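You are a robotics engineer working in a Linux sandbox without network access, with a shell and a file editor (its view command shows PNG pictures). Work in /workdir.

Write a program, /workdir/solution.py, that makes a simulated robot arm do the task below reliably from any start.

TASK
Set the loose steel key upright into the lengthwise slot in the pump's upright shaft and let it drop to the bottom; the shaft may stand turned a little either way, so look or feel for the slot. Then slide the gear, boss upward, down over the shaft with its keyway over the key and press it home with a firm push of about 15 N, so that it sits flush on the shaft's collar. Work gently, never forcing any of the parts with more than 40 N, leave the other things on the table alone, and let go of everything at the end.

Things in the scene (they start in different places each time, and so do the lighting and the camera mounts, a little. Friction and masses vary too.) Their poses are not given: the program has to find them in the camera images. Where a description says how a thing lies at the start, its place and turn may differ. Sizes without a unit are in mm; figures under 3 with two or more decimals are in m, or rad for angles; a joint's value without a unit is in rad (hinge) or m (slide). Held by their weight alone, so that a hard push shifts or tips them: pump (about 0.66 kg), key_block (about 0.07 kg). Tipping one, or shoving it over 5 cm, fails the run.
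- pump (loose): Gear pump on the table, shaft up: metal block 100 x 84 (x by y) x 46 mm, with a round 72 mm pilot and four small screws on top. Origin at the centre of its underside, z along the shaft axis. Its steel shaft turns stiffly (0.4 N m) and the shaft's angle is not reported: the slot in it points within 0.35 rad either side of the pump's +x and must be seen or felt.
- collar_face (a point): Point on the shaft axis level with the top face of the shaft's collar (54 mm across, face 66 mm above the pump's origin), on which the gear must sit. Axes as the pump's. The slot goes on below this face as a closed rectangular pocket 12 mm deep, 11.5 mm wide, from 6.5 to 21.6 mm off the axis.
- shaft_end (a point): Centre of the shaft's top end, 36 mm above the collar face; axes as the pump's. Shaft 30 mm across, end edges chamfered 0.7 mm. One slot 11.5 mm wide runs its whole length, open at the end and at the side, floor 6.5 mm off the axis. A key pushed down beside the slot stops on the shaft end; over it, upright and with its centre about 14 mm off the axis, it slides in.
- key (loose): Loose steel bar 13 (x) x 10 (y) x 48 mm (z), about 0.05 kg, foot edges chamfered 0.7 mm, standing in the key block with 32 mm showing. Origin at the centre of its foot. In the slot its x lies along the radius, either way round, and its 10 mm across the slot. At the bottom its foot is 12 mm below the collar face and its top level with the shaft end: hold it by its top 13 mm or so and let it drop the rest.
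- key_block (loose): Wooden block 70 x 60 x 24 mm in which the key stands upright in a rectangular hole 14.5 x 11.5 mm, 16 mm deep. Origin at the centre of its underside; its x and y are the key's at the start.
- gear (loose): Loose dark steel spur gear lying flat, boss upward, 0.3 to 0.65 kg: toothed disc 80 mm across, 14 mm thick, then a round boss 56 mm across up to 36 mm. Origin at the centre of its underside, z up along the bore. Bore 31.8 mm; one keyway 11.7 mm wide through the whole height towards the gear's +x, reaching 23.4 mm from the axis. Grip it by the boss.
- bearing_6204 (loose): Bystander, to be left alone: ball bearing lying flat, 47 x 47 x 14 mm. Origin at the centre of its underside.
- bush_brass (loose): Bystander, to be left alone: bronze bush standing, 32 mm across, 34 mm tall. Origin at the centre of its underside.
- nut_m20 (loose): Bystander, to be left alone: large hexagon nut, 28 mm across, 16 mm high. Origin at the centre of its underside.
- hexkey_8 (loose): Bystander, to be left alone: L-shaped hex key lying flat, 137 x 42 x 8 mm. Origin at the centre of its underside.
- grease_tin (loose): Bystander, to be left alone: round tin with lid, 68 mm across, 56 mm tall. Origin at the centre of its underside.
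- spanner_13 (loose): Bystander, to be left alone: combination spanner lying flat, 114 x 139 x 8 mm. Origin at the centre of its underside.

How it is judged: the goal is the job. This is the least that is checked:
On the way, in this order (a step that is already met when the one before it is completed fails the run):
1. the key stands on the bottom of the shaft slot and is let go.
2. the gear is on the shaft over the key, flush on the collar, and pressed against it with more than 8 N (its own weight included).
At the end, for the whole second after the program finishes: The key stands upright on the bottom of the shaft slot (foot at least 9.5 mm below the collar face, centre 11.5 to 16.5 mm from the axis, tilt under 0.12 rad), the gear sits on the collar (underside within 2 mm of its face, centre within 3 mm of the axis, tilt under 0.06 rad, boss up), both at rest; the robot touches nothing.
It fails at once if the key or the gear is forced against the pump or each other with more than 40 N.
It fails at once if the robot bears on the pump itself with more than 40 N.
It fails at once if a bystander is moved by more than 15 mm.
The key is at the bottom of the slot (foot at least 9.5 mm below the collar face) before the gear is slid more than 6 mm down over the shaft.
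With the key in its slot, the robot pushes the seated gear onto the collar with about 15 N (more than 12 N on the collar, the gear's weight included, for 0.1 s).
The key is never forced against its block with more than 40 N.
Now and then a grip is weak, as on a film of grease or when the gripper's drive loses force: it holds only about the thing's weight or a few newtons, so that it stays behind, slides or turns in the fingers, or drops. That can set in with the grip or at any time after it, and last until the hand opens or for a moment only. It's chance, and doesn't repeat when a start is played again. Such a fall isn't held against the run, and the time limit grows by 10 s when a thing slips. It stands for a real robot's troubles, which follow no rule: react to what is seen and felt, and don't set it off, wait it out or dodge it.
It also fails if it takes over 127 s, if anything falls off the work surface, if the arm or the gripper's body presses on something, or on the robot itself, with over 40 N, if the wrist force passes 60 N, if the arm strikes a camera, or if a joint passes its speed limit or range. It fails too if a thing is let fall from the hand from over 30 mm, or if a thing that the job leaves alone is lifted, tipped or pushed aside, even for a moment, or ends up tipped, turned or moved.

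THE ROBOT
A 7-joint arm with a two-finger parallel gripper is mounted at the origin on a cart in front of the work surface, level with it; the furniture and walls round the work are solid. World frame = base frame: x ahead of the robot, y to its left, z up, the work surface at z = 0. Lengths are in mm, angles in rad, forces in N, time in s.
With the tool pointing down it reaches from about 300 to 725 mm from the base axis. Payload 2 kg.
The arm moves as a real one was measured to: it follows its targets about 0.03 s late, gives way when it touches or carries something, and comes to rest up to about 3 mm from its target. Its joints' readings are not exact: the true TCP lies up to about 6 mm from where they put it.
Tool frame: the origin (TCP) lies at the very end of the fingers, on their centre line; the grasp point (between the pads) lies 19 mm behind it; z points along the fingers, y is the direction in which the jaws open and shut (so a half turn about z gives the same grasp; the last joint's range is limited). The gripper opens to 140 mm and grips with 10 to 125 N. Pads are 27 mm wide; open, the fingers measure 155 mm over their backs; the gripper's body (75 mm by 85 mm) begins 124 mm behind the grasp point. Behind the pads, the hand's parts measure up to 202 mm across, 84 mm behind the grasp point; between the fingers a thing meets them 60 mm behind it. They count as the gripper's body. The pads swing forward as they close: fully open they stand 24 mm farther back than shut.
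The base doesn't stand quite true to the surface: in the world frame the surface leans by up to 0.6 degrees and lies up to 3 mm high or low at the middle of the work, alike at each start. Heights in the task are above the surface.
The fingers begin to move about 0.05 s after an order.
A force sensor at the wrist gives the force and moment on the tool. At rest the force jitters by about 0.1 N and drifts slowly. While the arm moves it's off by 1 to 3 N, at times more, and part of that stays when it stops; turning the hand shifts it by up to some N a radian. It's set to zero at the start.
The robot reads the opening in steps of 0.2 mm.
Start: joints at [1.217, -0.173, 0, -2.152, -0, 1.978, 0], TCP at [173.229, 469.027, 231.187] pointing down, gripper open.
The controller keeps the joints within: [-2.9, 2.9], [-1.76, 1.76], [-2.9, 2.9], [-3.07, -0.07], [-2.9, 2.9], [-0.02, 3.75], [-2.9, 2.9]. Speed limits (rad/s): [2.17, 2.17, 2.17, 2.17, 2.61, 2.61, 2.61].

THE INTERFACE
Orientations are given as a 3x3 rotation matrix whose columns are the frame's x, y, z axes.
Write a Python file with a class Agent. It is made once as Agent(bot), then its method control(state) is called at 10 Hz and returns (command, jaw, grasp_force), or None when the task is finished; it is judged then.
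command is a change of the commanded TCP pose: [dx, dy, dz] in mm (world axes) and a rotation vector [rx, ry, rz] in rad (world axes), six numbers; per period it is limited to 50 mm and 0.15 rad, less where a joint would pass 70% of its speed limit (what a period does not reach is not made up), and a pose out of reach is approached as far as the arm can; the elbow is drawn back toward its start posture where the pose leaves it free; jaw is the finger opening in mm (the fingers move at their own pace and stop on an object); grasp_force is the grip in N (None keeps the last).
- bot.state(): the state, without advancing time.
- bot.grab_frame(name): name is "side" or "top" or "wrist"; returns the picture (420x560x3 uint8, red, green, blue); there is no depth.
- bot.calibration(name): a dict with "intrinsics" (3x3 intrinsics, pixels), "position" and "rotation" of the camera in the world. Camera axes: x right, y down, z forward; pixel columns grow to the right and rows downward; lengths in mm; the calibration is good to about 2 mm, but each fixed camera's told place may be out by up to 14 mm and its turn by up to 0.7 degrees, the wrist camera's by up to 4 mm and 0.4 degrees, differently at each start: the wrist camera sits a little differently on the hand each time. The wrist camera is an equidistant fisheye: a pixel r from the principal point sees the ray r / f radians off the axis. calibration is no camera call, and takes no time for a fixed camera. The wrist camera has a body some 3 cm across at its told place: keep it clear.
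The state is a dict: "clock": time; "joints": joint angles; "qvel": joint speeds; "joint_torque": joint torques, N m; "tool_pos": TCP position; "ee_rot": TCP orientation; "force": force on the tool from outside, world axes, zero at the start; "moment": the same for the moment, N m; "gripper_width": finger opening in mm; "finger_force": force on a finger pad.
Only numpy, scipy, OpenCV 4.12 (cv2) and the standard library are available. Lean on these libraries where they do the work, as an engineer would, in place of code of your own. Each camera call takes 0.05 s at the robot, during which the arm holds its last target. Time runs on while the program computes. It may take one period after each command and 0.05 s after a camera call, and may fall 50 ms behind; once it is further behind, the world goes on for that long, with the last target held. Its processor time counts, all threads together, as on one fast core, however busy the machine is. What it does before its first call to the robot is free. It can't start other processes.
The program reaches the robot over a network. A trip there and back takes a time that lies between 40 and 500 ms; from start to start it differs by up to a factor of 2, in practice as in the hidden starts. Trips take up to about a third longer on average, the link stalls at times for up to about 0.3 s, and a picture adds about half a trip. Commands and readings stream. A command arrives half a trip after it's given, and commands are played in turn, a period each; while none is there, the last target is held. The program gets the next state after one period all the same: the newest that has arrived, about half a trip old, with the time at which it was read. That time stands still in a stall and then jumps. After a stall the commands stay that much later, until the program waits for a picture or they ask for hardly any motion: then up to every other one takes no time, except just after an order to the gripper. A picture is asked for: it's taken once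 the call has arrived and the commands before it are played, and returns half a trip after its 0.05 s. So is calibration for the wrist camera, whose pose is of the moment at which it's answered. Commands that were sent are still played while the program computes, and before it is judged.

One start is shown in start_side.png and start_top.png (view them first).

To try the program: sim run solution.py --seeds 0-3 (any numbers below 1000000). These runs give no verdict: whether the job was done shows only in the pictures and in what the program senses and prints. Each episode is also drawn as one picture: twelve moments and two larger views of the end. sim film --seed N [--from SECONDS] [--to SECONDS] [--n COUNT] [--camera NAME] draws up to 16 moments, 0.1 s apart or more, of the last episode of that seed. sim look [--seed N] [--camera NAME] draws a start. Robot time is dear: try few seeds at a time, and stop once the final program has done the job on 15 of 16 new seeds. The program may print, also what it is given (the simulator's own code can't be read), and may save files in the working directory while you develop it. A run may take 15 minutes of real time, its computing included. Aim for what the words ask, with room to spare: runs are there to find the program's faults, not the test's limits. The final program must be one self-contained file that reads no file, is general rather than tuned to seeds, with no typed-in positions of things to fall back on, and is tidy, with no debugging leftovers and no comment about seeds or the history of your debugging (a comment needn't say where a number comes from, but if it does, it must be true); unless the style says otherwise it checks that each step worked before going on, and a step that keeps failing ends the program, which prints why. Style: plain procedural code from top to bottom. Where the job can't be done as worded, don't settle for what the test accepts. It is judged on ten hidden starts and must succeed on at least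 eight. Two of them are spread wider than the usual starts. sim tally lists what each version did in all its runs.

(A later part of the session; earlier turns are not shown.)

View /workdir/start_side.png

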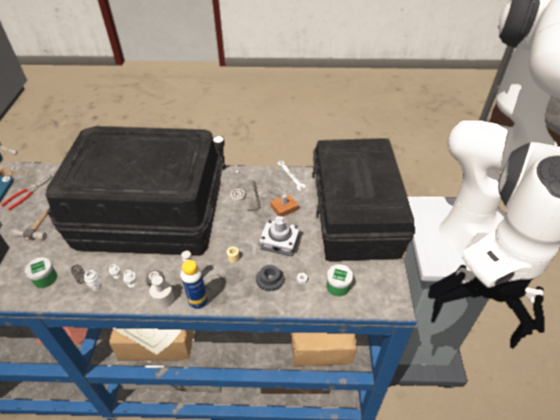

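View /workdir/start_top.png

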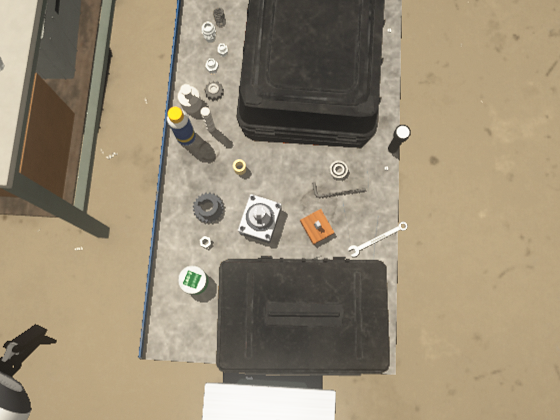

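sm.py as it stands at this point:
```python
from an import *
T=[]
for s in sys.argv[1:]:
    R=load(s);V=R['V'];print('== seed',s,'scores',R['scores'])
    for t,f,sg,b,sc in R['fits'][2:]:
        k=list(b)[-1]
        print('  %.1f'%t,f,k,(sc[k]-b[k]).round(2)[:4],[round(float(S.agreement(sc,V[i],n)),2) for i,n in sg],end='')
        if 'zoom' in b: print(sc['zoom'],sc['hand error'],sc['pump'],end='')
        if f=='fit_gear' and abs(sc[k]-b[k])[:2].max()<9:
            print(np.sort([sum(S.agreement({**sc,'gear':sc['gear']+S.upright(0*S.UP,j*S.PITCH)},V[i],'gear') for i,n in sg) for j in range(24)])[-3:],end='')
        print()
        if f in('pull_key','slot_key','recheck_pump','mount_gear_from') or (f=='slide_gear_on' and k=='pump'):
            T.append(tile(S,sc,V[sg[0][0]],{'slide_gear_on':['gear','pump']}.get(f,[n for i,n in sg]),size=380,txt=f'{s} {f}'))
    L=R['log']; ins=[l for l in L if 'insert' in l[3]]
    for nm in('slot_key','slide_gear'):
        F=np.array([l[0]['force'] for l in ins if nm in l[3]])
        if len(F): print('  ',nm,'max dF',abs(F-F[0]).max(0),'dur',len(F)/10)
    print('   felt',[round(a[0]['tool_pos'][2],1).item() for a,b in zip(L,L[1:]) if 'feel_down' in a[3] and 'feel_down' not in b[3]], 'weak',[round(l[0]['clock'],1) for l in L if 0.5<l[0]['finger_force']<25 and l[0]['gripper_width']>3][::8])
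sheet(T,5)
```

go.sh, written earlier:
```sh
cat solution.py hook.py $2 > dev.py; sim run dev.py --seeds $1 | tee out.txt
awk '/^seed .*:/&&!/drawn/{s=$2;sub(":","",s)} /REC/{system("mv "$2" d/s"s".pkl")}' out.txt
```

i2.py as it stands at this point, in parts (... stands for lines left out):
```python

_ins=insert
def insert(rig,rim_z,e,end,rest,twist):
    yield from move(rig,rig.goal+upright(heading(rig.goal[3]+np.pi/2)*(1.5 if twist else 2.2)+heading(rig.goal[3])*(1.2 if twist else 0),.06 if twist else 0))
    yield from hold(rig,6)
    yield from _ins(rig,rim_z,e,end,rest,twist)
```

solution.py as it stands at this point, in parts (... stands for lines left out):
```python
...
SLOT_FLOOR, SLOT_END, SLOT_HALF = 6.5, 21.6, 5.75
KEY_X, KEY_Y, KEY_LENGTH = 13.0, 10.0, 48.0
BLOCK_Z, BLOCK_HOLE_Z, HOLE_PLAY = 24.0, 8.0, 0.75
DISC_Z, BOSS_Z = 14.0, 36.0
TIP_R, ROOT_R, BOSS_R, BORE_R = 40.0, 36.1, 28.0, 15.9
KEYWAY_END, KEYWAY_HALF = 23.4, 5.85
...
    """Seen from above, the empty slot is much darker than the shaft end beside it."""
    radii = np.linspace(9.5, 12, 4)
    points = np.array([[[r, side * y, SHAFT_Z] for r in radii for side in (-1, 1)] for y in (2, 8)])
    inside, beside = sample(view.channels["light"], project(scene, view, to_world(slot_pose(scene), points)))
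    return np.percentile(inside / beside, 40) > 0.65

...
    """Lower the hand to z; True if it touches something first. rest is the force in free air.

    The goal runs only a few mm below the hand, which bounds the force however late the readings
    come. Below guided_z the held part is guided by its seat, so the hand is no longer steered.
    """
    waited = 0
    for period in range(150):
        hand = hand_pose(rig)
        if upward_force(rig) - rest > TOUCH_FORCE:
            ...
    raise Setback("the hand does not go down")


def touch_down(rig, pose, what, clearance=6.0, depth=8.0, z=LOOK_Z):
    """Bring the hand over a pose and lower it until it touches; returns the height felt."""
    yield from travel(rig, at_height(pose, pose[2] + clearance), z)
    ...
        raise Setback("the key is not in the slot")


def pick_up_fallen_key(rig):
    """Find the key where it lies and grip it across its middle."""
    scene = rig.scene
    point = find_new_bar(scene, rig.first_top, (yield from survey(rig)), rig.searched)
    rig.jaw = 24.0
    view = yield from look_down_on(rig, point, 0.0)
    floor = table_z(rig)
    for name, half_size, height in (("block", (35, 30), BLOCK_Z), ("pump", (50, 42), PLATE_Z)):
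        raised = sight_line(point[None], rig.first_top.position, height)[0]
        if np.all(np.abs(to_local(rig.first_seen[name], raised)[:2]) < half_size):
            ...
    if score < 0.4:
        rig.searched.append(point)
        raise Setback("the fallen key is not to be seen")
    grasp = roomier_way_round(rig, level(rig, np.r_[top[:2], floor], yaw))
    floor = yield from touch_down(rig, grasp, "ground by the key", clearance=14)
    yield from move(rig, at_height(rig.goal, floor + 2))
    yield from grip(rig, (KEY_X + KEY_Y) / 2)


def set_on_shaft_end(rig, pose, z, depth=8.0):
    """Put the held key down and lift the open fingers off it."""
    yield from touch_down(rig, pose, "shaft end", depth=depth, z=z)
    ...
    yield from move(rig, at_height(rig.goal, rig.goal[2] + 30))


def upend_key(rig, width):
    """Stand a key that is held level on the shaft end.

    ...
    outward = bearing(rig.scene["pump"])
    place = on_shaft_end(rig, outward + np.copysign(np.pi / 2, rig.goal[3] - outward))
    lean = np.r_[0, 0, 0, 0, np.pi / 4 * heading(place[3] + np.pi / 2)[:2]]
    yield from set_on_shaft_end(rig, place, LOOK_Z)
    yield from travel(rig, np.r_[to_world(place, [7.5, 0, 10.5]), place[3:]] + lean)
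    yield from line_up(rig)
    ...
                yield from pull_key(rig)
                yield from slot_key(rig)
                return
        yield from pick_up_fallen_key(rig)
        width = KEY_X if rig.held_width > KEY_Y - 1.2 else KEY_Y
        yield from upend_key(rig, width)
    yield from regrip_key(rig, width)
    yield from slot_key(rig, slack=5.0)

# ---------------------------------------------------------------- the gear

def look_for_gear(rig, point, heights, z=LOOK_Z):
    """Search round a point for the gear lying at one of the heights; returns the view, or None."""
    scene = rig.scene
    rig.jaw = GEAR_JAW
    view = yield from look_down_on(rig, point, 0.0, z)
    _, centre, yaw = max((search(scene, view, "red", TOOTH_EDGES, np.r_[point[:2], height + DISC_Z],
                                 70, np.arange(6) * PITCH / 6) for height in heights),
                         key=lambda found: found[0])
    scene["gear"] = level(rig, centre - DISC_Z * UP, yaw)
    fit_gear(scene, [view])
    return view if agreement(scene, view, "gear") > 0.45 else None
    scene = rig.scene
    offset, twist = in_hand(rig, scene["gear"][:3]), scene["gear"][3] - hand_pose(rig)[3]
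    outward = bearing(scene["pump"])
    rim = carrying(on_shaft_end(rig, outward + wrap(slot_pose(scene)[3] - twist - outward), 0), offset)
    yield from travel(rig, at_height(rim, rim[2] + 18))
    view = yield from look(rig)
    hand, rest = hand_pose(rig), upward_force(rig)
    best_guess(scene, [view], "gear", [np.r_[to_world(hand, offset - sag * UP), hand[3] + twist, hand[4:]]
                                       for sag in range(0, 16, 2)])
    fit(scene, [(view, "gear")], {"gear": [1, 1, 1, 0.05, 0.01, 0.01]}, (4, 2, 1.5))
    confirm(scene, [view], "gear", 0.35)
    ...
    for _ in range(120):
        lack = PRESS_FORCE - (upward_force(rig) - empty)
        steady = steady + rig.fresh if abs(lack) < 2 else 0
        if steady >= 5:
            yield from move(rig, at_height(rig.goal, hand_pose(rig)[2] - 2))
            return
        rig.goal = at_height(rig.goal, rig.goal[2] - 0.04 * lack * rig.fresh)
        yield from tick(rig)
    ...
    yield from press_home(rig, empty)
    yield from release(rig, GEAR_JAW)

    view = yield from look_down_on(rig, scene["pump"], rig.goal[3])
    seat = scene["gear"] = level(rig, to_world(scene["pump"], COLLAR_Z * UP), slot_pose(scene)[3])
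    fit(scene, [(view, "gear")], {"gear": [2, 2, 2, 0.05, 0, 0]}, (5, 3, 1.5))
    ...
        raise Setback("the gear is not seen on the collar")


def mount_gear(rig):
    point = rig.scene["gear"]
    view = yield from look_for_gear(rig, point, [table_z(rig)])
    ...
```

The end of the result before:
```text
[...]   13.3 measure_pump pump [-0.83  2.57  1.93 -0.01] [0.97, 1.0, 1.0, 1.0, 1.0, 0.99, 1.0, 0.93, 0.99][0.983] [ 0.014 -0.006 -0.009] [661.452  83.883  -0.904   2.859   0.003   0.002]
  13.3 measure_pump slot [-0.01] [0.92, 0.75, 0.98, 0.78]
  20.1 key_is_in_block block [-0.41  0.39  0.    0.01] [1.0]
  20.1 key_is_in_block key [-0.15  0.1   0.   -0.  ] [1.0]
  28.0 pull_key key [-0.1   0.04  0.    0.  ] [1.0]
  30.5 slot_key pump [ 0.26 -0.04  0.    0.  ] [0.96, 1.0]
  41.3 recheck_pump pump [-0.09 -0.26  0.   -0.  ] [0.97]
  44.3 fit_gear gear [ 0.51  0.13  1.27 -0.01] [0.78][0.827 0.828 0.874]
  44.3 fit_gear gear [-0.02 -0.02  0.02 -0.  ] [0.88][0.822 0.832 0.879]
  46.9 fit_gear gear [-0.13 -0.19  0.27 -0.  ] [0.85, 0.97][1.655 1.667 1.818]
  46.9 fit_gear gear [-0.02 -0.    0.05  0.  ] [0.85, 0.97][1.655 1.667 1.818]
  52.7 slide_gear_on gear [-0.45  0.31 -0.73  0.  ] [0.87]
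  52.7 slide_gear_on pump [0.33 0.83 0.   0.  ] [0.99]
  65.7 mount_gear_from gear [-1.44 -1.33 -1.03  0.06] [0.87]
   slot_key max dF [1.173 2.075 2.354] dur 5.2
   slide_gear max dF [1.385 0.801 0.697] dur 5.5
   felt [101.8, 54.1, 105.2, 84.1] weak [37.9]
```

```bash
cd /workdir; sed -i 's/(1.5 if twist else 2.2)/(2.6 if twist else 3.2)/; s/,.06 if twist/,.12 if twist/' i2.py; bash go.sh 12 i2.py; (cat inj.py; echo "_INJ=[('slot_key/travel',12,14)]") > i1.py; bash go.sh 15 i1.py;  bash go.sh 25 i1.py; python3 sm.py 12 15 25 | grep -v fit_gear
```

View /workdir/m.png

```text
seed 12: ran (69.86 s, 1.29 s of it while the program computed)
  peaks (forces smoothed over 0.04 s; joint_speed as a share of its limit): {'wrist_N': 15.2, 'joint_speed': 0.57}
  printed:
    REC d/r1699737.pkl
    17.3 s, measuring the pump: done
    the part catches 1.0 mm in; feeling for the way
    44.8 s, setting the key: done
    the part catches 0.8 mm in; feeling for the way
    68.4 s, mounting the gear: done
seed 12 drawn, picture: /workdir/pics/film_15_12.png
1 run
seed 15: ran (105.82 s, 1.46 s of it while the program computed)
  peaks (forces smoothed over 0.04 s; joint_speed as a share of its limit): {'wrist_N': 14.37, 'joint_speed': 0.6}
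  printed:
    REC d/r1670715.pkl
    17.3 s, measuring the pump: done
    30.8 s, setting the key: the part slipped out of the fingers
    83.5 s, setting the key: done
    104.4 s, mounting the gear: done
seed 15 drawn, picture: /workdir/pics/film_16_15.png
1 run
seed 25: stopped at 127.01 s: out of time (127.01 s, 1.59 s of it while the program computed)
  peaks (forces smoothed over 0.04 s; joint_speed as a share of its limit): {'wrist_N': 18.59, 'joint_speed': 0.48}
  printed:
    REC d/r1708487.pkl
    17.9 s, measuring the pump: done
    29.9 s, setting the key: the part slipped out of the fingers
    59.9 s, setting the key: the hand does not go down
    94.0 s, setting the key: the hand does not go down
seed 25 drawn, picture: /workdir/pics/film_17_25.png
1 run
== seed 12 scores [0.78, 0.9, 0.82, 0.89, 0.9, 0.95, 0.84]
  12.9 measure_pump pump [ 1.07  5.18 -3.33 -0.01] [0.86, 1.0, 1.0, 1.0, 1.0, 1.0, 0.83, 0.98, 0.96][0.995] [ 0.012 -0.004 -0.012] [533.127 -56.861  -2.857   2.811   0.      0.001]
  12.9 measure_pump slot [-0.01] [0.89, 0.97, 0.86, 0.77]
  20.1 key_is_in_block block [-0.03 -0.51  0.    0.02] [1.0]
  20.1 key_is_in_block key [-0.17 -0.08  0.   -0.  ] [1.0]
  27.9 pull_key key [ 0.07 -0.07  0.    0.  ] [1.0]
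  30.8 slot_key pump [ 0.19 -1.05  0.    0.  ] [0.98, 1.0]
  44.8 recheck_pump pump [-0.57  0.26  0.   -0.  ] [0.99]
  54.9 slide_gear_on gear [ 0.82  0.3  -0.79 -0.  ] [0.93]
  54.9 slide_gear_on pump [ 0.31 -0.19  0.    0.  ] [0.9]
  68.4 mount_gear_from gear [-0.04  0.67  4.36  0.03] [0.48]
   slot_key max dF [1.059 1.317 5.443] dur 8.9
   slide_gear max dF [0.994 2.364 2.368] dur 6.3
   felt [100.2, 55.6, 136.0, 103.8, 116.3, 80.9] weak [51.8]
== seed 15 scores [0.77, 0.91, 0.73, 0.93, 0.89, 0.94, 0.87, 0.94, 0.81]
  13.0 measure_pump pump [-3.08  4.61 -0.97 -0.  ] [0.81, 1.0, 1.0, 1.0, 1.0, 1.0, 1.0, 0.98, 0.97][0.982] [ 0.009 -0.006 -0.004] [574.237  61.826  -1.784   2.686   0.002  -0.006]
  13.0 measure_pump slot [0.01] [0.79, 0.92, 0.85, 0.91]
  20.4 key_is_in_block block [0.02 0.12 0.   0.01] [1.0]
  20.4 key_is_in_block key [0.02 0.01 0.   0.  ] [1.0]
  28.9 pull_key key [1.2  0.28 0.   0.  ] [1.0]
  33.1 recheck_pump pump [ 0.52  0.3   0.   -0.  ] [0.99]
  71.3 slot_key pump [ 0.36 -0.44  0.    0.  ] [1.0, 1.0]
  83.5 recheck_pump pump [0.17 0.14 0.   0.  ] [0.98]
  92.7 slide_gear_on gear [-0.1  -0.01  0.19  0.  ] [0.97]
  92.7 slide_gear_on pump [-0.99  0.38  0.    0.  ] [1.0]
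  104.4 mount_gear_from gear [ 0.2  -0.79  1.04  0.  ] [0.81]
   slot_key max dF [0.48  0.41  0.567] dur 4.3
   slide_gear max dF [0.58  0.405 0.478] dur 4.3
   felt [100.5, 55.8, -0.5, 102.7, 138.0, 103.4, 80.9] weak [47.9]
== seed 25 scores [0.9, 0.95, 0.48, 0.95, 0.91, 0.96, 0.93, 0.96, 0.9, 0.93, 0.95, 0.89, 0.93]
  13.4 measure_pump pump [-1.15  4.7   0.34 -0.  ] [0.95, 1.0, 0.98, 1.0, 1.0, 1.0, 0.99, 1.0, 0.99][0.989] [ 0.006 -0.009 -0.001] [598.057 -55.855  -1.654   3.012   0.001  -0.012]
  13.4 measure_pump slot [0.01] [1.0, 0.88, 0.92, 0.97]
  20.2 key_is_in_block block [-0.02 -0.07  0.   -0.  ] [1.0]
  20.2 key_is_in_block key [ 0.39 -0.15  0.   -0.  ] [1.0]
  28.1 pull_key key [-0.92  0.28  0.    0.  ] [1.0]
  32.1 recheck_pump pump [ 0.65  0.21  0.   -0.  ] [1.0]
  62.6 recheck_pump pump [ 0.04 -0.01  0.   -0.  ] [1.0]
  65.7 key_is_in_block block [0.16 0.04 0.   0.01] [0.99]
  65.7 key_is_in_block key [0. 0. 0. 0.] [0.0]
  96.7 recheck_pump pump [ 0.03  0.01  0.   -0.  ] [1.0]
  99.6 key_is_in_block block [0.15 0.08 0.   0.01] [0.99]
  99.6 key_is_in_block key [0. 0. 0. 0.] [0.0]
   felt [100.8, 55.2, 22.3, 22.3] weak [43.4, 44.1, 45.0, 45.8, 46.5, 47.3, 48.2, 49.0, 49.8, 50.6, 51.3, 52.2, 53.0, 53.8, 54.6, 55.3, 56.2, 57.0, 57.8, 58.6, 59.4, 60.1, 77.8, 78.5, 79.4, 80.2, 80.9, 81.8, 82.5, 83.4, 84.1, 85.0, 85.7, 86.6, 87.3, 88.2, 89.0, 89.8, 90.6, 91.4, 92.2, 93.0, 93.8, 94.6, 111.8, 112.7, 113.4, 114.2, 115.0, 115.8, 116.7, 117.4, 118.2, 119.0, 119.8, 120.7]
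```

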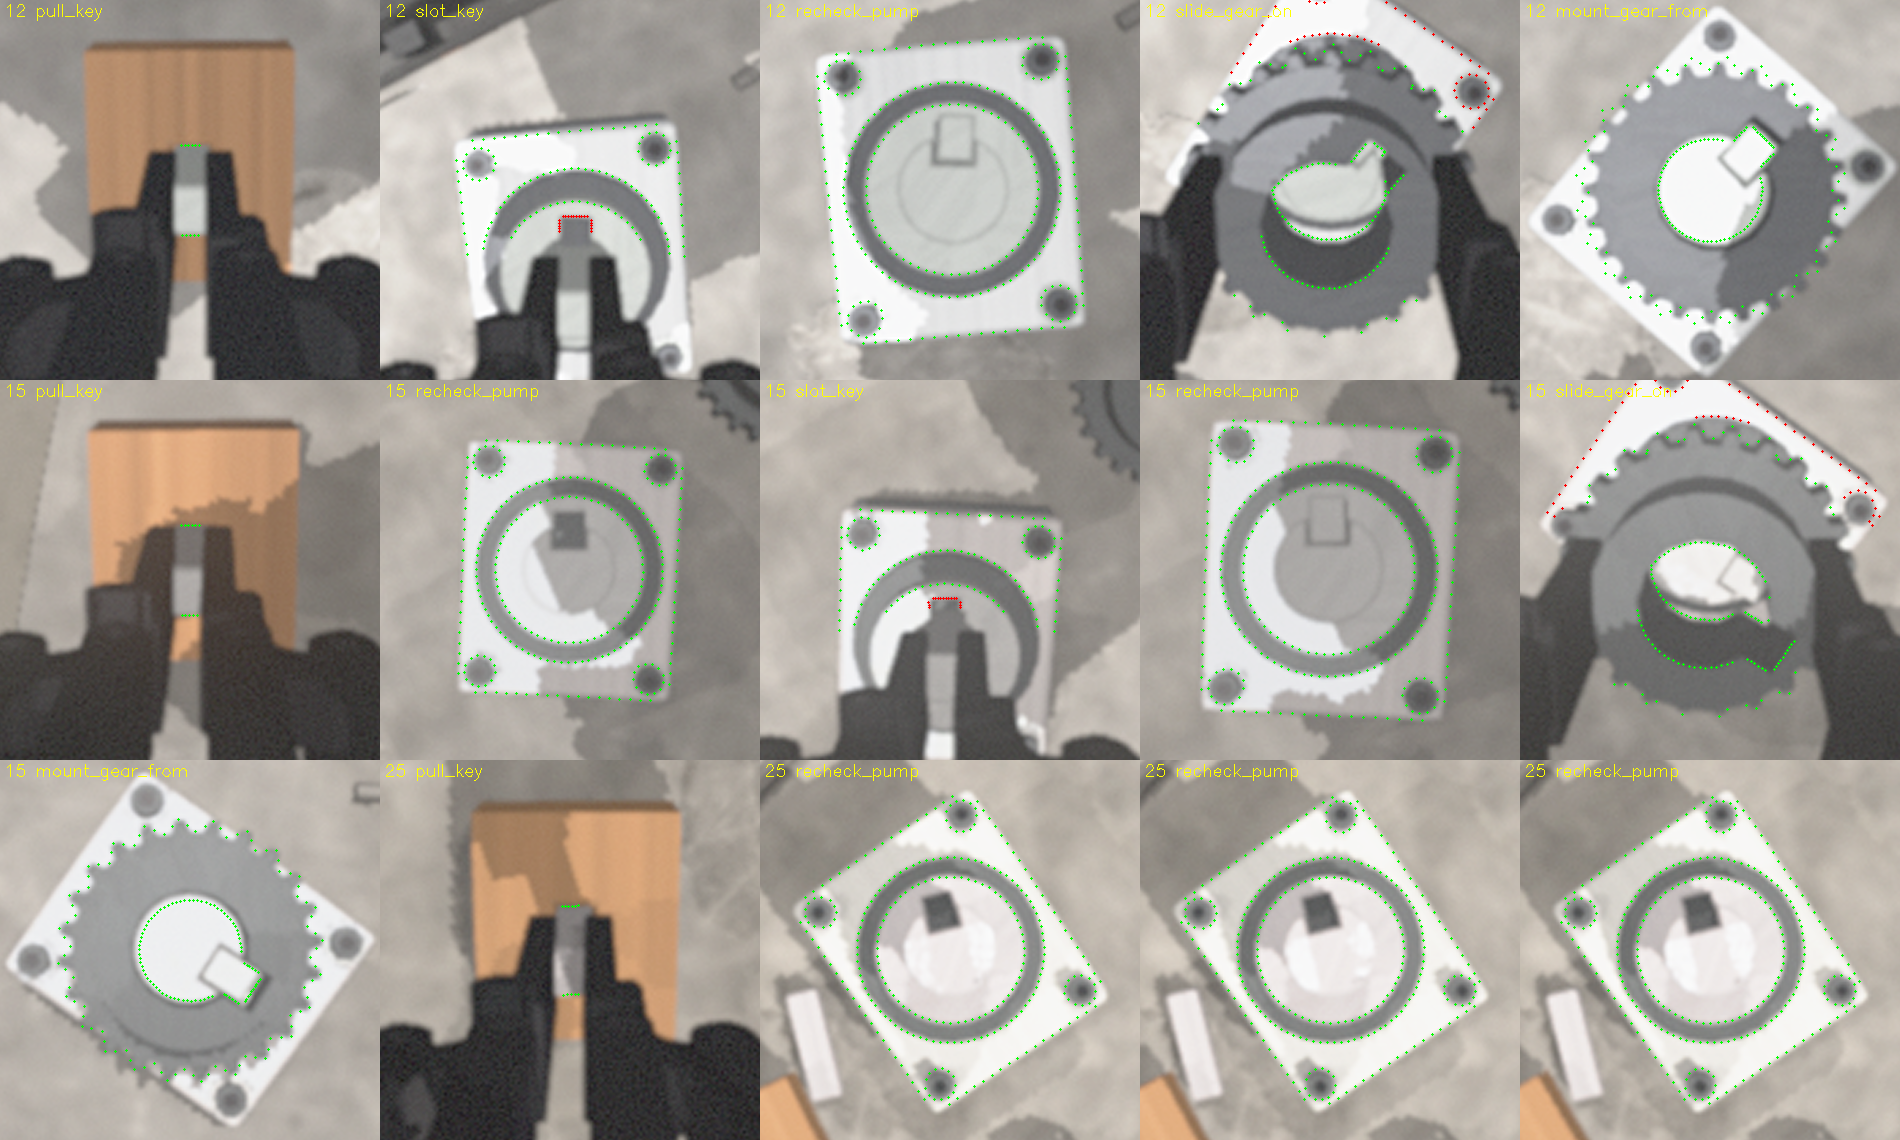

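```bash
cd /workdir; python3 - <<'E'
s=open('solution.py').read()
def rep(a,b):
    global s
    assert s.count(a)==1,a
    s=s.replace(a,b)
a=s.index('    waited = 0\n');b=s.index('def touch_down(')
s=s[:a]+'''    heights = []
    while True:
        hand = hand_pose(rig)
        heights.append(hand[2])
        stopped = len(heights) > 15 and heights[-15] - hand[2] < 0.3
        if upward_force(rig) - rest > TOUCH_FORCE or (stopped and hand[2] > z + 3):
            rig.goal = at_height(rig.goal, hand[2] - 0.5)
            return True
        if hand[2] < z + 1 or stopped:
            return False
        if hand[2] > guided_z and len(heights) > 6:
            rig.trim = rig.trim + 0.1 * (rig.goal - hand) * SIDEWAYS
        lead = 4.0 if hand[2] > guided_z else 7.5
        rig.goal = at_height(rig.goal, max(z, hand[2] - lead, rig.goal[2] - lead / 6))
        yield from hold(rig, 1)


'''+s[b:]
rep('''    come. Below guided_z the held part is guided by its seat, so the hand is no longer steered.''','''    come. Above guided_z the hand goes slowly and is steered sideways onto the goal.''')
rep('''    """Find the key where it lies and grip it across its middle."""''','''    """Find the key where it lies and grip it across; returns where its middle is in the hand."""''')
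rep("rig.jaw = 24.0","rig.jaw = 21.0")
a=s.index('    grasp = roomier_way_round(rig, level(rig, np.r_[top[:2], floor]');b=s.index('def set_on_shaft_end')
s=s[:a]+'''    key = roomier_way_round(rig, level(rig, np.r_[top[:2], floor], yaw))
    grasps = [key + upright(along * heading(yaw), 0) for along in (0, 15, -15)]
    for grasp in sorted(grasps, key=lambda pose: -finger_room(scene, pose, rig.jaw)):
        yield from travel(rig, at_height(grasp, floor + PILOT_Z), floor + PILOT_Z)
        yield from line_up(rig)
        yield from feel_down(rig, floor - 5, upward_force(rig), guided_z=np.inf)
        if hand_pose(rig)[2] < floor + 6:
            yield from move(rig, at_height(rig.goal, hand_pose(rig)[2] + 2))
            yield from grip(rig, (KEY_X + KEY_Y) / 2)
            return in_hand(rig, key[:3])
    raise DeadEnd("the fingers have no room beside the fallen key")


'''+s[b:]
rep('''def pick_up_fallen_key''','''def finger_room(scene, pose, jaw):
    """How far, up to 6 mm, the finger tips keep off the ground plans of the pump and the block."""
    tips = to_world(pose, outline(rectangle(PAD_HALF, jaw / 2 + 8))[:, 0])
    return min(6, *(np.max(np.abs(to_local(scene[name], tips)[:, :2]) - half_size, axis=1).min()
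                    for name, half_size, _ in BOXES))


def pick_up_fallen_key''')
rep('''in (("block", (35, 30), BLOCK_Z), ("pump", (50, 42), PLATE_Z)):''','in BOXES:')
rep('''DISC_Z, BOSS_Z = 14''','''BOXES = (("block", (35, 30), BLOCK_Z), ("pump", (50, 42), PLATE_Z))  # half sizes and heights
DISC_Z, BOSS_Z = 14''')
rep("def upend_key(rig, width):","def upend_key(rig, middle, width):")
rep("set_on_shaft_end(rig, place, LOOK_Z)","set_on_shaft_end(rig, carrying(place, middle), LOOK_Z)")
rep("        yield from pick_up_fallen_key(rig)","        middle = yield from pick_up_fallen_key(rig)")
rep("yield from upend_key(rig, width)","yield from upend_key(rig, middle, width)")
a=s.index('    view = yield from look_down_on(rig, scene["pump"], rig.goal[3])');b=s.index('def mount_gear(rig)')
s=s[:a]+'''    seat = to_world(scene["pump"], COLLAR_Z * UP)
    view = yield from look_for_gear(rig, seat, [seat[2]], yaw=rig.goal[3])
    if view is None or np.linalg.norm(scene["gear"][:3] - seat) > 8:
        raise Setback("the gear is not seen on the collar")


'''+s[b:]
rep("def look_for_gear(rig, point, heights, z=LOOK_Z):","def look_for_gear(rig, point, heights, z=LOOK_Z, yaw=0.0):")
rep('''look_down_on(rig, point, 0.0, z)
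    _, centre, yaw = max((search(scene, view, "red", TOOTH_EDGES, np.r_[point[:2], height + DISC_Z],
                                 70, np.arange(6) * PITCH / 6) for height in heights),
                         key=lambda found: found[0])
    scene["gear"] = level(rig, centre - DISC_Z * UP, yaw)''','''look_down_on(rig, point, yaw, z)
    found = [search(scene, view, "red", TOOTH_EDGES, np.r_[point[:2], height + DISC_Z], 70,
                    np.arange(6) * PITCH / 6) for height in heights]
    _, centre, phase = max(found, key=lambda item: item[0])
    scene["gear"] = level(rig, centre - DISC_Z * UP, phase)''')
rep('''    inside, beside = sample(view.channels["light"], project(scene, view, to_world(slot_pose(scene), points)))''','''    pixels = project(scene, view, to_world(slot_pose(scene), points))
    inside, beside = sample(view.channels["light"], pixels)''')
rep('''    rim = carrying(on_shaft_end(rig, outward + wrap(slot_pose(scene)[3] - twist - outward), 0), offset)''','''    yaw = outward + wrap(slot_pose(scene)[3] - twist - outward)
    rim = carrying(on_shaft_end(rig, yaw, 0), offset)''')
rep('''    best_guess(scene, [view], "gear", [np.r_[to_world(hand, offset - sag * UP), hand[3] + twist, hand[4:]]
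                                       for sag in range(0, 16, 2)])''','''    gripped = np.r_[to_world(hand, offset), hand[3] + twist, hand[4:]]
    best_guess(scene, [view], "gear", [gripped - upright(slid * UP, 0) for slid in range(0, 16, 2)])''')
rep('''        if steady >= 5:
''','''        if steady >= 5:
            print(f"gear pressed home with {PRESS_FORCE - lack:.1f} N")
''')
open('solution.py','w').write(s)
E
bash go.sh 25 i1.py; sed -n '/^# -* moving and sensing/,$p' solution.py
```

```text
seed 25: ran (108.27 s, 1.42 s of it while the program computed)
  peaks (forces smoothed over 0.04 s; joint_speed as a share of its limit): {'wrist_N': 14.42, 'joint_speed': 0.6}
  printed:
    REC d/r1708487.pkl
    17.7 s, measuring the pump: done
    29.8 s, setting the key: the part slipped out of the fingers
    85.2 s, setting the key: done
    gear pressed home with 13.7 N
    106.8 s, mounting the gear: done
seed 25 drawn, picture: /workdir/pics/film_18_25.png
1 run
# ---------------------------------------------------------------- moving and sensing

def hand_pose(rig):
    """The measured pose of the hand."""
    axes = rotation(rig.scene["hand error"]) @ rig.state["ee_rot"] @ POINT_DOWN
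    lean = np.cross(UP, axes[:, 2]) / np.sinc(np.arccos(min(axes[2, 2], 1.0)) / np.pi)
    x, y, _ = rotation(-lean) @ axes[:, 0]
    yaw = rig.goal[3] + wrap(np.arctan2(y, x) - rig.goal[3])
    return np.r_[rig.state["tool_pos"], yaw, lean[:2]]


def upward_force(rig):
    return rig.state["force"][2]


def check_hold(rig):
    if rig.held_width and rig.state["gripper_width"] < rig.held_width - 4:
        rig.held_width = None
        raise Setback("the part slipped out of the fingers")


def tick(rig):
    """Command the goal for one period; the trim makes up for the arm's sag and friction."""
    target = rig.goal + rig.trim
    turn = cv2.Rodrigues(attitude(target) @ attitude(rig.sent).T)[0].ravel()
    command, rig.sent = np.r_[target[:3] - rig.sent[:3], turn], target
    before = rig.state["clock"]
    yield command, rig.jaw, GRIP_FORCE
    rig.fresh = bool(rig.state["clock"] > before)
    check_hold(rig)


def hold(rig, periods):
    """Keep the goal until this many new readings have come."""
    while periods > 0:
        yield from tick(rig)
        periods -= rig.fresh


def along_path(start, end, bow, share):
    """A pose on the way from start to end, bowed away from the robot's base."""
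    pose = start + share * (end - start)
    return pose + upright(4 * share * (1 - share) * bow * heading(bearing(pose)), 0)


def move(rig, pose, speed=300.0, bow=0.0):
    """Go to a pose, easing in and out."""
    start, change = rig.goal, pose - rig.goal
    distance = np.hypot(np.linalg.norm(change[:3]), 4 * bow)
    turn, lean = abs(change[3]), np.linalg.norm(change[4:])
    duration = max(distance / speed, turn / 1.4, turn / 1.7 + distance / 750) + lean / 0.8
    steps = np.convolve(np.ones(int(10 * duration) + 1), [1, 2, 2, 2, 1])
    for share in np.cumsum(steps) / steps.sum():
        rig.goal = along_path(start, pose, bow, share)
        yield from tick(rig)


def travel(rig, pose, z=LOOK_Z):
    """Go up to at least z, across and down; the way across bends or rises to miss the furniture."""
    z, jaw = max(z, rig.goal[2], pose[2]), max(rig.jaw, rig.state["gripper_width"])
    routes = []
    for rise, bow in product((0, 40, 80, 120), (0, -25, 25, -50, 50)):
        start, end = at_height(rig.goal, z + rise), at_height(pose, z + rise)
        lack = max(crowding(rig, along_path(start, end, bow, share), jaw)
                   for share in np.linspace(0.1, 0.9, 9))
        lack = max(lack, crowding(rig, rig.goal, 0), 5)
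        routes.append((lack + 0.05 * (rise + abs(bow)), start, end, bow))
        if lack == 5:
            break
    _, start, end, bow = min(routes, key=lambda route: route[0])
    for corner, speed, bend in ((start, 250, 0), (end, 300, bow), (pose, 180, 0)):
        if not np.allclose(corner, rig.goal):
            yield from move(rig, corner, speed, bend)


def settle(rig):
    """Wait until the readings show the arm at rest."""
    yield from hold(rig, 5)
    for _ in range(10):
        before = rig.state["tool_pos"]
        yield from hold(rig, 1)
        now = rig.state["tool_pos"]
        if np.linalg.norm(now - before) < 0.2 and np.linalg.norm(now - rig.goal[:3]) < 4:
            break


def line_up(rig):
    """Take out what the arm, in free air, stands beside its goal."""
    yield from settle(rig)
    rig.trim = rig.trim + (rig.goal - hand_pose(rig)) * SIDEWAYS
    yield from tick(rig)


def wrist_view(rig):
    picture = rig.bot.grab_frame("wrist")
    rig.state = state = rig.bot.state()
    return make_view(picture, rig.intrinsics, state["tool_pos"], state["ee_rot"],
                     state["gripper_width"])


def look(rig):
    """Come to rest and take a wrist picture."""
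    yield from hold(rig, 3)
    for _ in range(3):
        view = wrist_view(rig)
        if np.abs(rig.state["qvel"]).max() < 0.01:
            break
    rig.trim = rig.sent - hand_pose(rig)
    check_hold(rig)
    return view


def look_down_on(rig, point, yaw, z=LOOK_Z):
    yield from travel(rig, viewpoint(rig, point, z, yaw, rig.jaw))
    return (yield from look(rig))


def fixed_view(rig, name):
    camera = rig.bot.calibration(name)
    return make_view(rig.bot.grab_frame(name), camera["intrinsics"], camera["position"],
                     camera["rotation"])


def survey(rig):
    """Take the arm back to where it started, out of the top camera's way, for a new picture."""
    yield from travel(rig, rig.home)
    return fixed_view(rig, "top")


def feel_down(rig, z, rest, guided_z=-np.inf):
    """Lower the hand to z; True if it touches something first. rest is the force in free air.

    The goal runs only a few mm below the hand, which bounds the force however late the readings
    come. Above guided_z the hand goes slowly and is steered sideways onto the goal.
    """
    heights = []
    while True:
        hand = hand_pose(rig)
        heights.append(hand[2])
        stopped = len(heights) > 15 and heights[-15] - hand[2] < 0.3
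        if upward_force(rig) - rest > TOUCH_FORCE or (stopped and hand[2] > z + 3):
            rig.goal = at_height(rig.goal, hand[2] - 0.5)
            return True
        if hand[2] < z + 1 or stopped:
            return False
        if hand[2] > guided_z and len(heights) > 6:
            rig.trim = rig.trim + 0.1 * (rig.goal - hand) * SIDEWAYS
        lead = 4.0 if hand[2] > guided_z else 7.5
        rig.goal = at_height(rig.goal, max(z, hand[2] - lead, rig.goal[2] - lead / 6))
        yield from hold(rig, 1)


def touch_down(rig, pose, what, clearance=6.0, depth=8.0, z=LOOK_Z):
    """Bring the hand over a pose and lower it until it touches; returns the height felt."""
    yield from travel(rig, at_height(pose, pose[2] + clearance), z)
    yield from line_up(rig)
    if not (yield from feel_down(rig, pose[2] - depth, upward_force(rig))):
        raise Setback(f"the {what} is not felt where it was seen")
    return hand_pose(rig)[2]


def wiggle_in(rig, z, twist):
    """Rub a lightly pressed part round in a growing spiral; True once the hand sinks below z."""
    centre = at_height(rig.goal, z - 1.2)
    for step in range(70):
        angle, growth = 0.45 * step, min(1.0, 0.25 + step / 70)
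        rig.goal = centre + growth * upright(3 * heading(angle), twist * np.sin(0.62 * angle))
        yield from tick(rig)
        if hand_pose(rig)[2] < z:
            rig.goal = np.r_[hand_pose(rig)[:2], centre[2], hand_pose(rig)[3], centre[4:]]
            yield from hold(rig, 6)
            return True
    rig.goal = centre
    return False


def insert(rig, rim_z, enough_z, end_z, rest, twist):
    """Lower a held part into place, feeling for the way where it catches.

    With the hand at rim_z the part meets the shaft end; it must get to enough_z and aims for end_z.
    """
    guided_z = rim_z - 2.5
    for _ in range(3):
        yield from feel_down(rig, end_z, rest, guided_z)
        guided_z = height = hand_pose(rig)[2]
        if height < enough_z:
            return
        print(f"the part catches {rim_z - height:.1f} mm in; feeling for the way")
        if not (yield from wiggle_in(rig, height - 1.3, twist)):
            break
    raise Setback("the part does not go in")


def release(rig, jaw):
    rig.held_width, rig.jaw = None, jaw
    yield from hold(rig, 3)


def grip_is_firm(rig):
    return rig.state["finger_force"] > 0.6 * GRIP_FORCE


def grip(rig, width):
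    """Close on a part of this width. The fingers give, so the opening reads a little less."""
    opening = rig.jaw
    for _ in range(3):
        rig.jaw = 0.0
        yield from hold(rig, 6)
        for _ in range(8):
            before = rig.state["gripper_width"]
            yield from hold(rig, 1)
            if before < opening - 3 and abs(rig.state["gripper_width"] - before) < 0.3:
                break
        if not -5.5 < rig.state["gripper_width"] - width < 2:
            raise Setback(f"the fingers closed to {rig.state['gripper_width']:.1f}, not {width} mm")
        if grip_is_firm(rig):
            rig.held_width = rig.state["gripper_width"]
            return
        print("the grip is weak; gripping anew")
        yield from release(rig, opening)
    raise Setback("the grip stays weak")


def in_hand(rig, point):
    """Where a point of a part just gripped lies in the hand, once the jaws have centred it."""
    return to_local(hand_pose(rig), point) * [1, 0, 1]


def carrying(pose, offset):
    """The hand pose, turned like pose, that brings the point at offset in the hand to pose."""
    return np.r_[to_world(pose, -offset), pose[3:]]


# ---------------------------------------------------------------- the pump

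def measure_pump(rig):
    """Find the pump and its slot, and with the same pictures calibrate the wrist camera."""
    scene, views = rig.scene, []
    for z, yaw, jaw in ((230, 0.9, 140), (LOOK_Z, 1.3, 40), (LOOK_Z, 0, 40), (LOOK_Z, -1.3, 40)):
        rig.jaw = jaw
        views.append((yield from look_down_on(rig, scene["pump"], bearing(scene["pump"]) + yaw, z)))
        if len(views) == 1:
            spot(scene, views[0], "pump", PUMP_PATTERN, PLATE_Z, 50, np.arange(-0.2, 0.21, 0.04))
            fit(scene, [(views[0], "pump")], {"pump": [5, 5, 3, 0.05, 0, 0]})
    fingers = [(view, "fingers") for view in views + [rig.open_hand]]
    sightings = fingers + [(view, "pump") for view in views]
    camera = {"mount": [3, 3, 3, 0.015, 0.015, 0.01], "zoom": [0.015], "hand error": [0.006] * 3}
    fit(scene, fingers, {"mount": [3, 3, 3, 0.01, 0.01, 0.005]}, (16, 12, 8, 4))
    fit(scene, sightings, {**camera, "pump": [9, 9, 5, 0.05, 0.007, 0.007]}, (8, 5, 3, 2, 1.5))
    confirm(scene, views, "fingers", 0.7)
    confirm(scene, views, "pump", 0.6)
    rig.trim = rig.sent - hand_pose(rig)

    turns = np.arange(-0.44, 0.45, 0.04)
    best_guess(scene, views, "slot", np.r_[turns, turns + np.pi][:, None])
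    fit(scene, [(view, "slot") for view in views], {"slot": [0.1]}, (2, 1.5))
    confirm(scene, views, "slot", 0.6)

    rig.jaw = 0.0
    rig.shaft_end = yield from touch_down(rig, on_shaft_end(rig, 0.0), "shaft end")


def recheck_pump(rig, z):
    """Look whether the pump has been nudged; returns the view."""
    scene = rig.scene
    view = yield from look_down_on(rig, scene["pump"], wrap(slot_pose(scene)[3], np.pi), z)
    spot(scene, view, "pump", PUMP_PATTERN, PLATE_Z, 50, np.arange(-0.3, 0.31, 0.05))
    fit(scene, [(view, "pump")], {"pump": [3, 3, 0, 0.05, 0, 0]})
    return view


def table_z(rig):
    return rig.shaft_end - SHAFT_Z


def on_shaft_end(rig, yaw, radius=-3.0):
    """A pose on the shaft end, radius toward the slot: by default amid its flat part."""
    point = to_world(slot_pose(rig.scene), [radius, 0, SHAFT_Z])
    return level(rig, np.r_[point[:2], rig.shaft_end or point[2]], yaw)


# ---------------------------------------------------------------- the key

def slot_mouth(rig, slack=0.0):
    return roomier_way_round(rig, on_shaft_end(rig, slot_pose(rig.scene)[3], KEY_ENTRY_R + slack))


def key_is_in_block(rig):
    """Measure the block, and the key if it stands there."""
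    scene = rig.scene
    yield from move(rig, at_height(rig.goal, max(rig.goal[2], LOOK_Z)))
    rig.jaw = 50.0
    view = yield from look_down_on(rig, scene["block"], wrap(scene["block"][3], np.pi))
    spot(scene, view, "block", BLOCK_EDGES, BLOCK_Z, 50, np.arange(-0.3, 0.31, 0.04))
    scene["block"][2] = table_z(rig)
    fit(scene, [(view, "block")], {"block": [3, 3, 0, 0.05, 0, 0]}, (5, 3, 1.5))
    scene["key"] = np.r_[to_world(scene["block"], BLOCK_HOLE_Z * UP), scene["block"][3:]]
    fit(scene, [(view, "key")], {"key": [1, 1, 0, 0.03, 0, 0]})
    return agreement(scene, view, "key") > 0.5


def pull_key(rig):
    """Feel the top of the key in its block, grip it, and see how it sits in the fingers."""
    scene = rig.scene
    top = level(rig, to_world(scene["key"], KEY_LENGTH * UP), scene["key"][3])
    top = roomier_way_round(rig, top)
    rig.jaw = 0.0
    top[2] = yield from touch_down(rig, top, "key")
    yield from move(rig, at_height(top, top[2] + 4))
    yield from release(rig, KEY_JAW)
    yield from move(rig, at_height(top, top[2] - KEY_HOLD))
    yield from line_up(rig)
    yield from grip(rig, KEY_Y)
    rig.foot = in_hand(rig, to_world(top, -KEY_LENGTH * UP))
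    yield from move(rig, at_height(rig.goal, rig.goal[2] + 6))
    view = yield from look(rig)
    if not grip_is_firm(rig):
        yield from release(rig, KEY_JAW)
        raise Setback("the grip has gone weak")
    scene["key"] = np.r_[to_world(hand_pose(rig), rig.foot), hand_pose(rig)[3:]]
    fit(scene, [(view, "key")], {"key": [1, 1, 0, 0, 0, 0]})
    confirm(scene, [view], "key", 0.25)
    rig.foot = in_hand(rig, scene["key"][:3])


def confirm_key_down(rig):
    """Shut the fingers just over the shaft end: they must meet nothing."""
    rig.jaw = 0.0
    for _ in range(14):
        yield from hold(rig, 1)
        if rig.state["gripper_width"] < 3:
            return
    rig.held_width = rig.state["gripper_width"]
    raise Setback("the key has not dropped to the bottom of the slot")


def feel_slot_floor(rig, distance):
    """Move the key toward the shaft axis until it touches, by no more than the distance."""
    outward = heading(slot_pose(rig.scene)[3])
    rest, pushed = rig.state["force"], 0
    for _ in range(round(distance / 0.3)):
        rig.goal = rig.goal - upright(0.3 * outward, 0)
        yield from hold(rig, 1)
        pushed = pushed + 1 if (rig.state["force"] - rest) @ outward > 1.2 else 0
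        if pushed == 2:
            rig.goal = np.r_[hand_pose(rig)[:2], rig.goal[2:]]
            return


def slot_key(rig, slack=0.0):
    """Carry the held key to the slot, lower it in and let it drop.

    slack is how far the key may sit along the pads from where it is taken to be. The slot is
    open at the side, so the key enters that much farther out and is then moved in.
    """
    scene, drop_z = rig.scene, rig.shaft_end + DROP_GAP
    rim = carrying(slot_mouth(rig, slack), rig.foot)
    yield from travel(rig, at_height(rim, rim[2] + 12))
    view = yield from look(rig)
    rest = upward_force(rig)
    fit(scene, [(view, "pump"), (view, "slot")], {"pump": [0.5, 0.5, 0, 0, 0, 0]})
    rim = carrying(slot_mouth(rig, slack), rig.foot)
    yield from move(rig, at_height(rim, rim[2] + 3))
    yield from line_up(rig)
    yield from insert(rig, rim[2], drop_z + 2.5, drop_z, rest, 0.0)
    rig.goal = at_height(rig.goal, drop_z)
    yield from feel_slot_floor(rig, 1.5 + 2 * slack)
    yield from hold(rig, 2)
    yield from release(rig, KEY_JAW)
    yield from hold(rig, 2)
    yield from confirm_key_down(rig)
    if not slot_is_filled(scene, (yield from recheck_pump(rig, LOOK_Z))):
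        raise Setback("the key is not in the slot")


def finger_room(scene, pose, jaw):
    """How far, up to 6 mm, the finger tips keep off the ground plans of the pump and the block."""
    tips = to_world(pose, outline(rectangle(PAD_HALF, jaw / 2 + 8))[:, 0])
    return min(6, *(np.max(np.abs(to_local(scene[name], tips)[:, :2]) - half_size, axis=1).min()
                    for name, half_size, _ in BOXES))


def pick_up_fallen_key(rig):
    """Find the key where it lies and grip it across; returns where its middle is in the hand."""
    scene = rig.scene
    point = find_new_bar(scene, rig.first_top, (yield from survey(rig)), rig.searched)
    rig.jaw = 21.0
    view = yield from look_down_on(rig, point, 0.0)
    floor = table_z(rig)
    for name, half_size, height in BOXES:
        raised = sight_line(point[None], rig.first_top.position, height)[0]
        if np.all(np.abs(to_local(rig.first_seen[name], raised)[:2]) < half_size):
            floor += height
    score, top, yaw = search(scene, view, "blue", LYING_KEY_PATTERN, np.r_[point[:2], floor + KEY_X],
                             45, np.arange(0, np.pi, 0.05))
    if score < 0.4:
        rig.searched.append(point)
        raise Setback("the fallen key is not to be seen")
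    key = roomier_way_round(rig, level(rig, np.r_[top[:2], floor], yaw))
    grasps = [key + upright(along * heading(yaw), 0) for along in (0, 15, -15)]
    for grasp in sorted(grasps, key=lambda pose: -finger_room(scene, pose, rig.jaw)):
        yield from travel(rig, at_height(grasp, floor + PILOT_Z), floor + PILOT_Z)
        yield from line_up(rig)
        yield from feel_down(rig, floor - 5, upward_force(rig), guided_z=np.inf)
        if hand_pose(rig)[2] < floor + 6:
            yield from move(rig, at_height(rig.goal, hand_pose(rig)[2] + 2))
            yield from grip(rig, (KEY_X + KEY_Y) / 2)
            return in_hand(rig, key[:3])
    raise DeadEnd("the fingers have no room beside the fallen key")


def set_on_shaft_end(rig, pose, z, depth=8.0):
    """Put the held key down and lift the open fingers off it."""
    yield from touch_down(rig, pose, "shaft end", depth=depth, z=z)
    yield from hold(rig, 2)
    yield from release(rig, KEY_JAW)
    yield from move(rig, at_height(rig.goal, rig.goal[2] + 30))


def upend_key(rig, middle, width):
    """Stand a key that is held level on the shaft end.

    It is laid there, gripped by one end with the hand leaning 45 degrees toward that end, and
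    set down again with the hand leaning 45 degrees the other way.
    """
    outward = bearing(rig.scene["pump"])
    place = on_shaft_end(rig, outward + np.copysign(np.pi / 2, rig.goal[3] - outward))
    lean = np.r_[0, 0, 0, 0, np.pi / 4 * heading(place[3] + np.pi / 2)[:2]]
    yield from set_on_shaft_end(rig, carrying(place, middle), LOOK_Z)
    yield from travel(rig, np.r_[to_world(place, [7.5, 0, 10.5]), place[3:]] + lean)
    yield from line_up(rig)
    yield from grip(rig, width)
    rig.foot = in_hand(rig, to_world(place, [-KEY_LENGTH / 2, 0, (KEY_X + KEY_Y - width) / 2]))
    yield from set_on_shaft_end(rig, carrying(place - lean, rig.foot), rig.shaft_end + KEY_LENGTH)


def regrip_key(rig, width):
    """Grip the top of the key that was just stood on the shaft end, held across this width."""
    yaw = rig.goal[3] if width == KEY_Y else rig.goal[3] - np.copysign(np.pi / 2, rig.goal[3])
    place = on_shaft_end(rig, yaw)
    yield from travel(rig, roomier_way_round(rig, carrying(place, (KEY_HOLD - KEY_LENGTH) * UP)))
    yield from line_up(rig)
    yield from grip(rig, KEY_Y)
    rig.foot = in_hand(rig, place[:3])


def set_key(rig):
    if not (yield from key_is_in_block(rig)):
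        raise Setback("the key is not in its block")
    yield from pull_key(rig)
    yield from slot_key(rig)


def set_key_again(rig):
    """Find out where the key has got to, and go on from there."""
    if rig.held_width:
        width = KEY_Y
        pose = carrying(on_shaft_end(rig, rig.goal[3]), rig.foot)
        yield from set_on_shaft_end(rig, pose, HIGH_Z, depth=KEY_LENGTH)
    else:
        yield from release(rig, KEY_JAW)
        lost_at = hand_pose(rig)
        if apart(lost_at, rig.scene["pump"]) < 110 or rig.searched:
            if slot_is_filled(rig.scene, (yield from recheck_pump(rig, HIGH_Z))):
                yield from travel(rig, at_height(slot_mouth(rig), rig.shaft_end + 8))
                yield from move(rig, at_height(rig.goal, rig.shaft_end + DROP_GAP))
                yield from confirm_key_down(rig)
                return
        if apart(lost_at, rig.scene["block"]) < 80 or rig.searched:
            if (yield from key_is_in_block(rig)):
                yield from pull_key(rig)
                yield from slot_key(rig)
                return
        middle = yield from pick_up_fallen_key(rig)
        width = KEY_X if rig.held_width > KEY_Y - 1.2 else KEY_Y
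        yield from upend_key(rig, middle, width)
    yield from regrip_key(rig, width)
    yield from slot_key(rig, slack=5.0)


# ---------------------------------------------------------------- the gear

def look_for_gear(rig, point, heights, z=LOOK_Z, yaw=0.0):
    """Search round a point for the gear lying at one of the heights; returns the view, or None."""
    scene = rig.scene
    rig.jaw = GEAR_JAW
    view = yield from look_down_on(rig, point, yaw, z)
    found = [search(scene, view, "red", TOOTH_EDGES, np.r_[point[:2], height + DISC_Z], 70,
                    np.arange(6) * PITCH / 6) for height in heights]
    _, centre, phase = max(found, key=lambda item: item[0])
    scene["gear"] = level(rig, centre - DISC_Z * UP, phase)
    fit_gear(scene, [view])
    return view if agreement(scene, view, "gear") > 0.45 else None


def gear_grasp(rig):
    """The grasp that leaves most room where the gear lies and, once it is turned, on the shaft."""
    scene, options = rig.scene, []
    shortest = wrap(slot_pose(scene)[3] - scene["gear"][3])
    for turn in (shortest, shortest - np.copysign(2 * np.pi, shortest)):
        for yaw in np.arange(-3, 3.01, 0.15):
            take = level(rig, to_world(scene["gear"], GEAR_HOLD * UP), yaw)
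            place = level(rig, to_world(scene["pump"], (COLLAR_Z + GEAR_HOLD) * UP), yaw + turn)
            effort = 3 * abs(turn) + abs(yaw - rig.goal[3]) + 0.3 * (yaw + turn) ** 2
            options.append((crowding(rig, take, GEAR_JAW) + crowding(rig, place, GEAR_JAW) + effort,
                            take))
    return min(options, key=lambda option: option[0])[1]


def grip_gear(rig, above):
    """Look at the gear again from close by and grip its boss; returns the empty hand's force."""
    scene = rig.scene
    grasp = gear_grasp(rig)
    yield from travel(rig, at_height(grasp, scene["gear"][2] + BOSS_Z + 6))
    close = yield from look(rig)
    empty = upward_force(rig)
    fit_gear(scene, [above, close])
    confirm(scene, [above, close], "gear", 0.45)
    if gear_is_upside_down(scene, close):
        raise DeadEnd("the gear lies boss downward")
    yield from move(rig, level(rig, to_world(scene["gear"], GEAR_HOLD * UP), grasp[3]))
    yield from hold(rig, 2)
    yield from grip(rig, 2 * BOSS_R)
    return empty


def slide_gear_on(rig):
    """Carry the gripped gear over the shaft, line it up by sight and lower it to the collar."""
    scene = rig.scene
    offset, twist = in_hand(rig, scene["gear"][:3]), scene["gear"][3] - hand_pose(rig)[3]
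    outward = bearing(scene["pump"])
    yaw = outward + wrap(slot_pose(scene)[3] - twist - outward)
    rim = carrying(on_shaft_end(rig, yaw, 0), offset)
    yield from travel(rig, at_height(rim, rim[2] + 18))
    view = yield from look(rig)
    hand, rest = hand_pose(rig), upward_force(rig)
    gripped = np.r_[to_world(hand, offset), hand[3] + twist, hand[4:]]
    best_guess(scene, [view], "gear", [gripped - upright(slid * UP, 0) for slid in range(0, 16, 2)])
    fit(scene, [(view, "gear")], {"gear": [1, 1, 1, 0.05, 0.01, 0.01]}, (4, 2, 1.5))
    confirm(scene, [view], "gear", 0.35)
    fit(scene, [(view, "pump")], {"pump": [0.5, 0.5, 0, 0, 0, 0]})
    yaw = hand[3] + wrap(slot_pose(scene)[3] - scene["gear"][3])
    rim = carrying(on_shaft_end(rig, yaw, 0), to_local(hand, scene["gear"][:3]))
    yield from move(rig, at_height(rim, rim[2] + 4))
    yield from line_up(rig)
    seat_z = rim[2] - (SHAFT_Z - COLLAR_Z)
    yield from insert(rig, rim[2], seat_z + 5, seat_z - 5, rest, 0.1)


def press_home(rig, empty):
    """Push down with the pressing force for half a second, then ease off."""
    steady = 0
    for _ in range(120):
        lack = PRESS_FORCE - (upward_force(rig) - empty)
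        steady = steady + rig.fresh if abs(lack) < 2 else 0
        if steady >= 5:
            print(f"gear pressed home with {PRESS_FORCE - lack:.1f} N")
            yield from move(rig, at_height(rig.goal, hand_pose(rig)[2] - 2))
            return
        rig.goal = at_height(rig.goal, rig.goal[2] - 0.04 * lack * rig.fresh)
        yield from tick(rig)
    raise Setback("the pressing force is not reached")


def mount_gear_from(rig, view):
    scene = rig.scene
    empty = yield from grip_gear(rig, view)
    on_shaft = apart(scene["gear"], scene["pump"]) < 20
    if not on_shaft:
        rig.gear_rest = rig.goal
    if not on_shaft or scene["gear"][2] > rig.shaft_end - 10:
        yield from slide_gear_on(rig)
    yield from press_home(rig, empty)
    yield from release(rig, GEAR_JAW)

    seat = to_world(scene["pump"], COLLAR_Z * UP)
    view = yield from look_for_gear(rig, seat, [seat[2]], yaw=rig.goal[3])
    if view is None or np.linalg.norm(scene["gear"][:3] - seat) > 8:
        raise Setback("the gear is not seen on the collar")


def mount_gear(rig):
    point = rig.scene["gear"]
    view = yield from look_for_gear(rig, point, [table_z(rig)])
    if view is None:
        rig.searched.append(point)
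        raise Setback("the gear is not lying flat where it seemed to be")
    yield from mount_gear_from(rig, view)


def mount_gear_again(rig):
    """Find out where the gear has got to, and go on from there."""
    scene = rig.scene
    if rig.held_width:
        yield from touch_down(rig, rig.gear_rest, "table", clearance=18, z=HIGH_Z - 25)
    yield from release(rig, GEAR_JAW)
    if apart(rig.goal, scene["pump"]) > 90:
        view = yield from look_for_gear(rig, hand_pose(rig), [table_z(rig)])
    else:
        yield from recheck_pump(rig, HIGH_Z)
        view = yield from look_for_gear(rig, scene["pump"], rig.shaft_end - np.arange(0, 37, 6), HIGH_Z)
    if view is None:
        top = yield from survey(rig)
        find_roughly(scene, top, "gear", GEAR_PATTERN, DISC_Z, [0], [scene["pump"]] + rig.searched)
        yield from recheck_pump(rig, HIGH_Z)
        yield from mount_gear(rig)
    else:
        yield from mount_gear_from(rig, view)


# ---------------------------------------------------------------- the job

def get_bearings(rig):
    """Read the calibrations and find the parts and the furniture with the fixed cameras."""
    camera = rig.bot.calibration("wrist")
    top, side = fixed_view(rig, "top"), fixed_view(rig, "side")
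    rig.intrinsics = camera["intrinsics"]
    rig.open_hand = wrist_view(rig)
    axes = np.array(rig.state["ee_rot"])
    scene = {"zoom": np.ones(1), "hand error": np.zeros(3),
             "mount": np.r_[axes.T @ (camera["position"] - rig.state["tool_pos"]),
                            cv2.Rodrigues(axes.T @ camera["rotation"])[0].ravel()]}
    rig.scene = scene
    rig.home = rig.goal = rig.sent = hand_pose(rig)
    rig.furniture = [(view, furniture_gaps(view)) for view in (top, side)]
    half_turn = np.arange(0, np.pi, 0.12)
    find_roughly(scene, top, "pump", PUMP_PATTERN, PLATE_Z, half_turn)
    find_roughly(scene, top, "block", BLOCK_EDGES, BLOCK_Z, half_turn)
    find_roughly(scene, top, "gear", GEAR_PATTERN, DISC_Z, [0], [scene["pump"], scene["block"]])
    rig.first_top, rig.first_seen = top, dict(scene)


def persist(rig, title, step, step_again):
    """Run a step, and after a setback its second form, until it works or too often has not."""
    rig.searched = []
    for attempt in range(ATTEMPTS):
        try:
            yield from (step_again if attempt else step)(rig)
        except Setback as setback:
            print(f"{rig.state['clock']:.1f} s, {title}: {setback}")
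        else:
            print(f"{rig.state['clock']:.1f} s, {title}: done")
            return
    raise DeadEnd(f"{title} failed {ATTEMPTS} times")


def job(rig):
    try:
        get_bearings(rig)
        yield from persist(rig, "measuring the pump", measure_pump, measure_pump)
        yield from persist(rig, "setting the key", set_key, set_key_again)
        yield from persist(rig, "mounting the gear", mount_gear, mount_gear_again)
    except (Setback, DeadEnd) as reason:
        print(f"giving up: {reason}")


class Agent:
    def __init__(self, bot):
        cv2.setNumThreads(1)
        self.rig = SimpleNamespace(bot=bot, goal=np.zeros(6), trim=np.zeros(6), jaw=140.0,
                                   held_width=None, shaft_end=None, fresh=True)
        self.commands = job(self.rig)

    def control(self, state):
        self.rig.state = state
        return next(self.commands, None)
```

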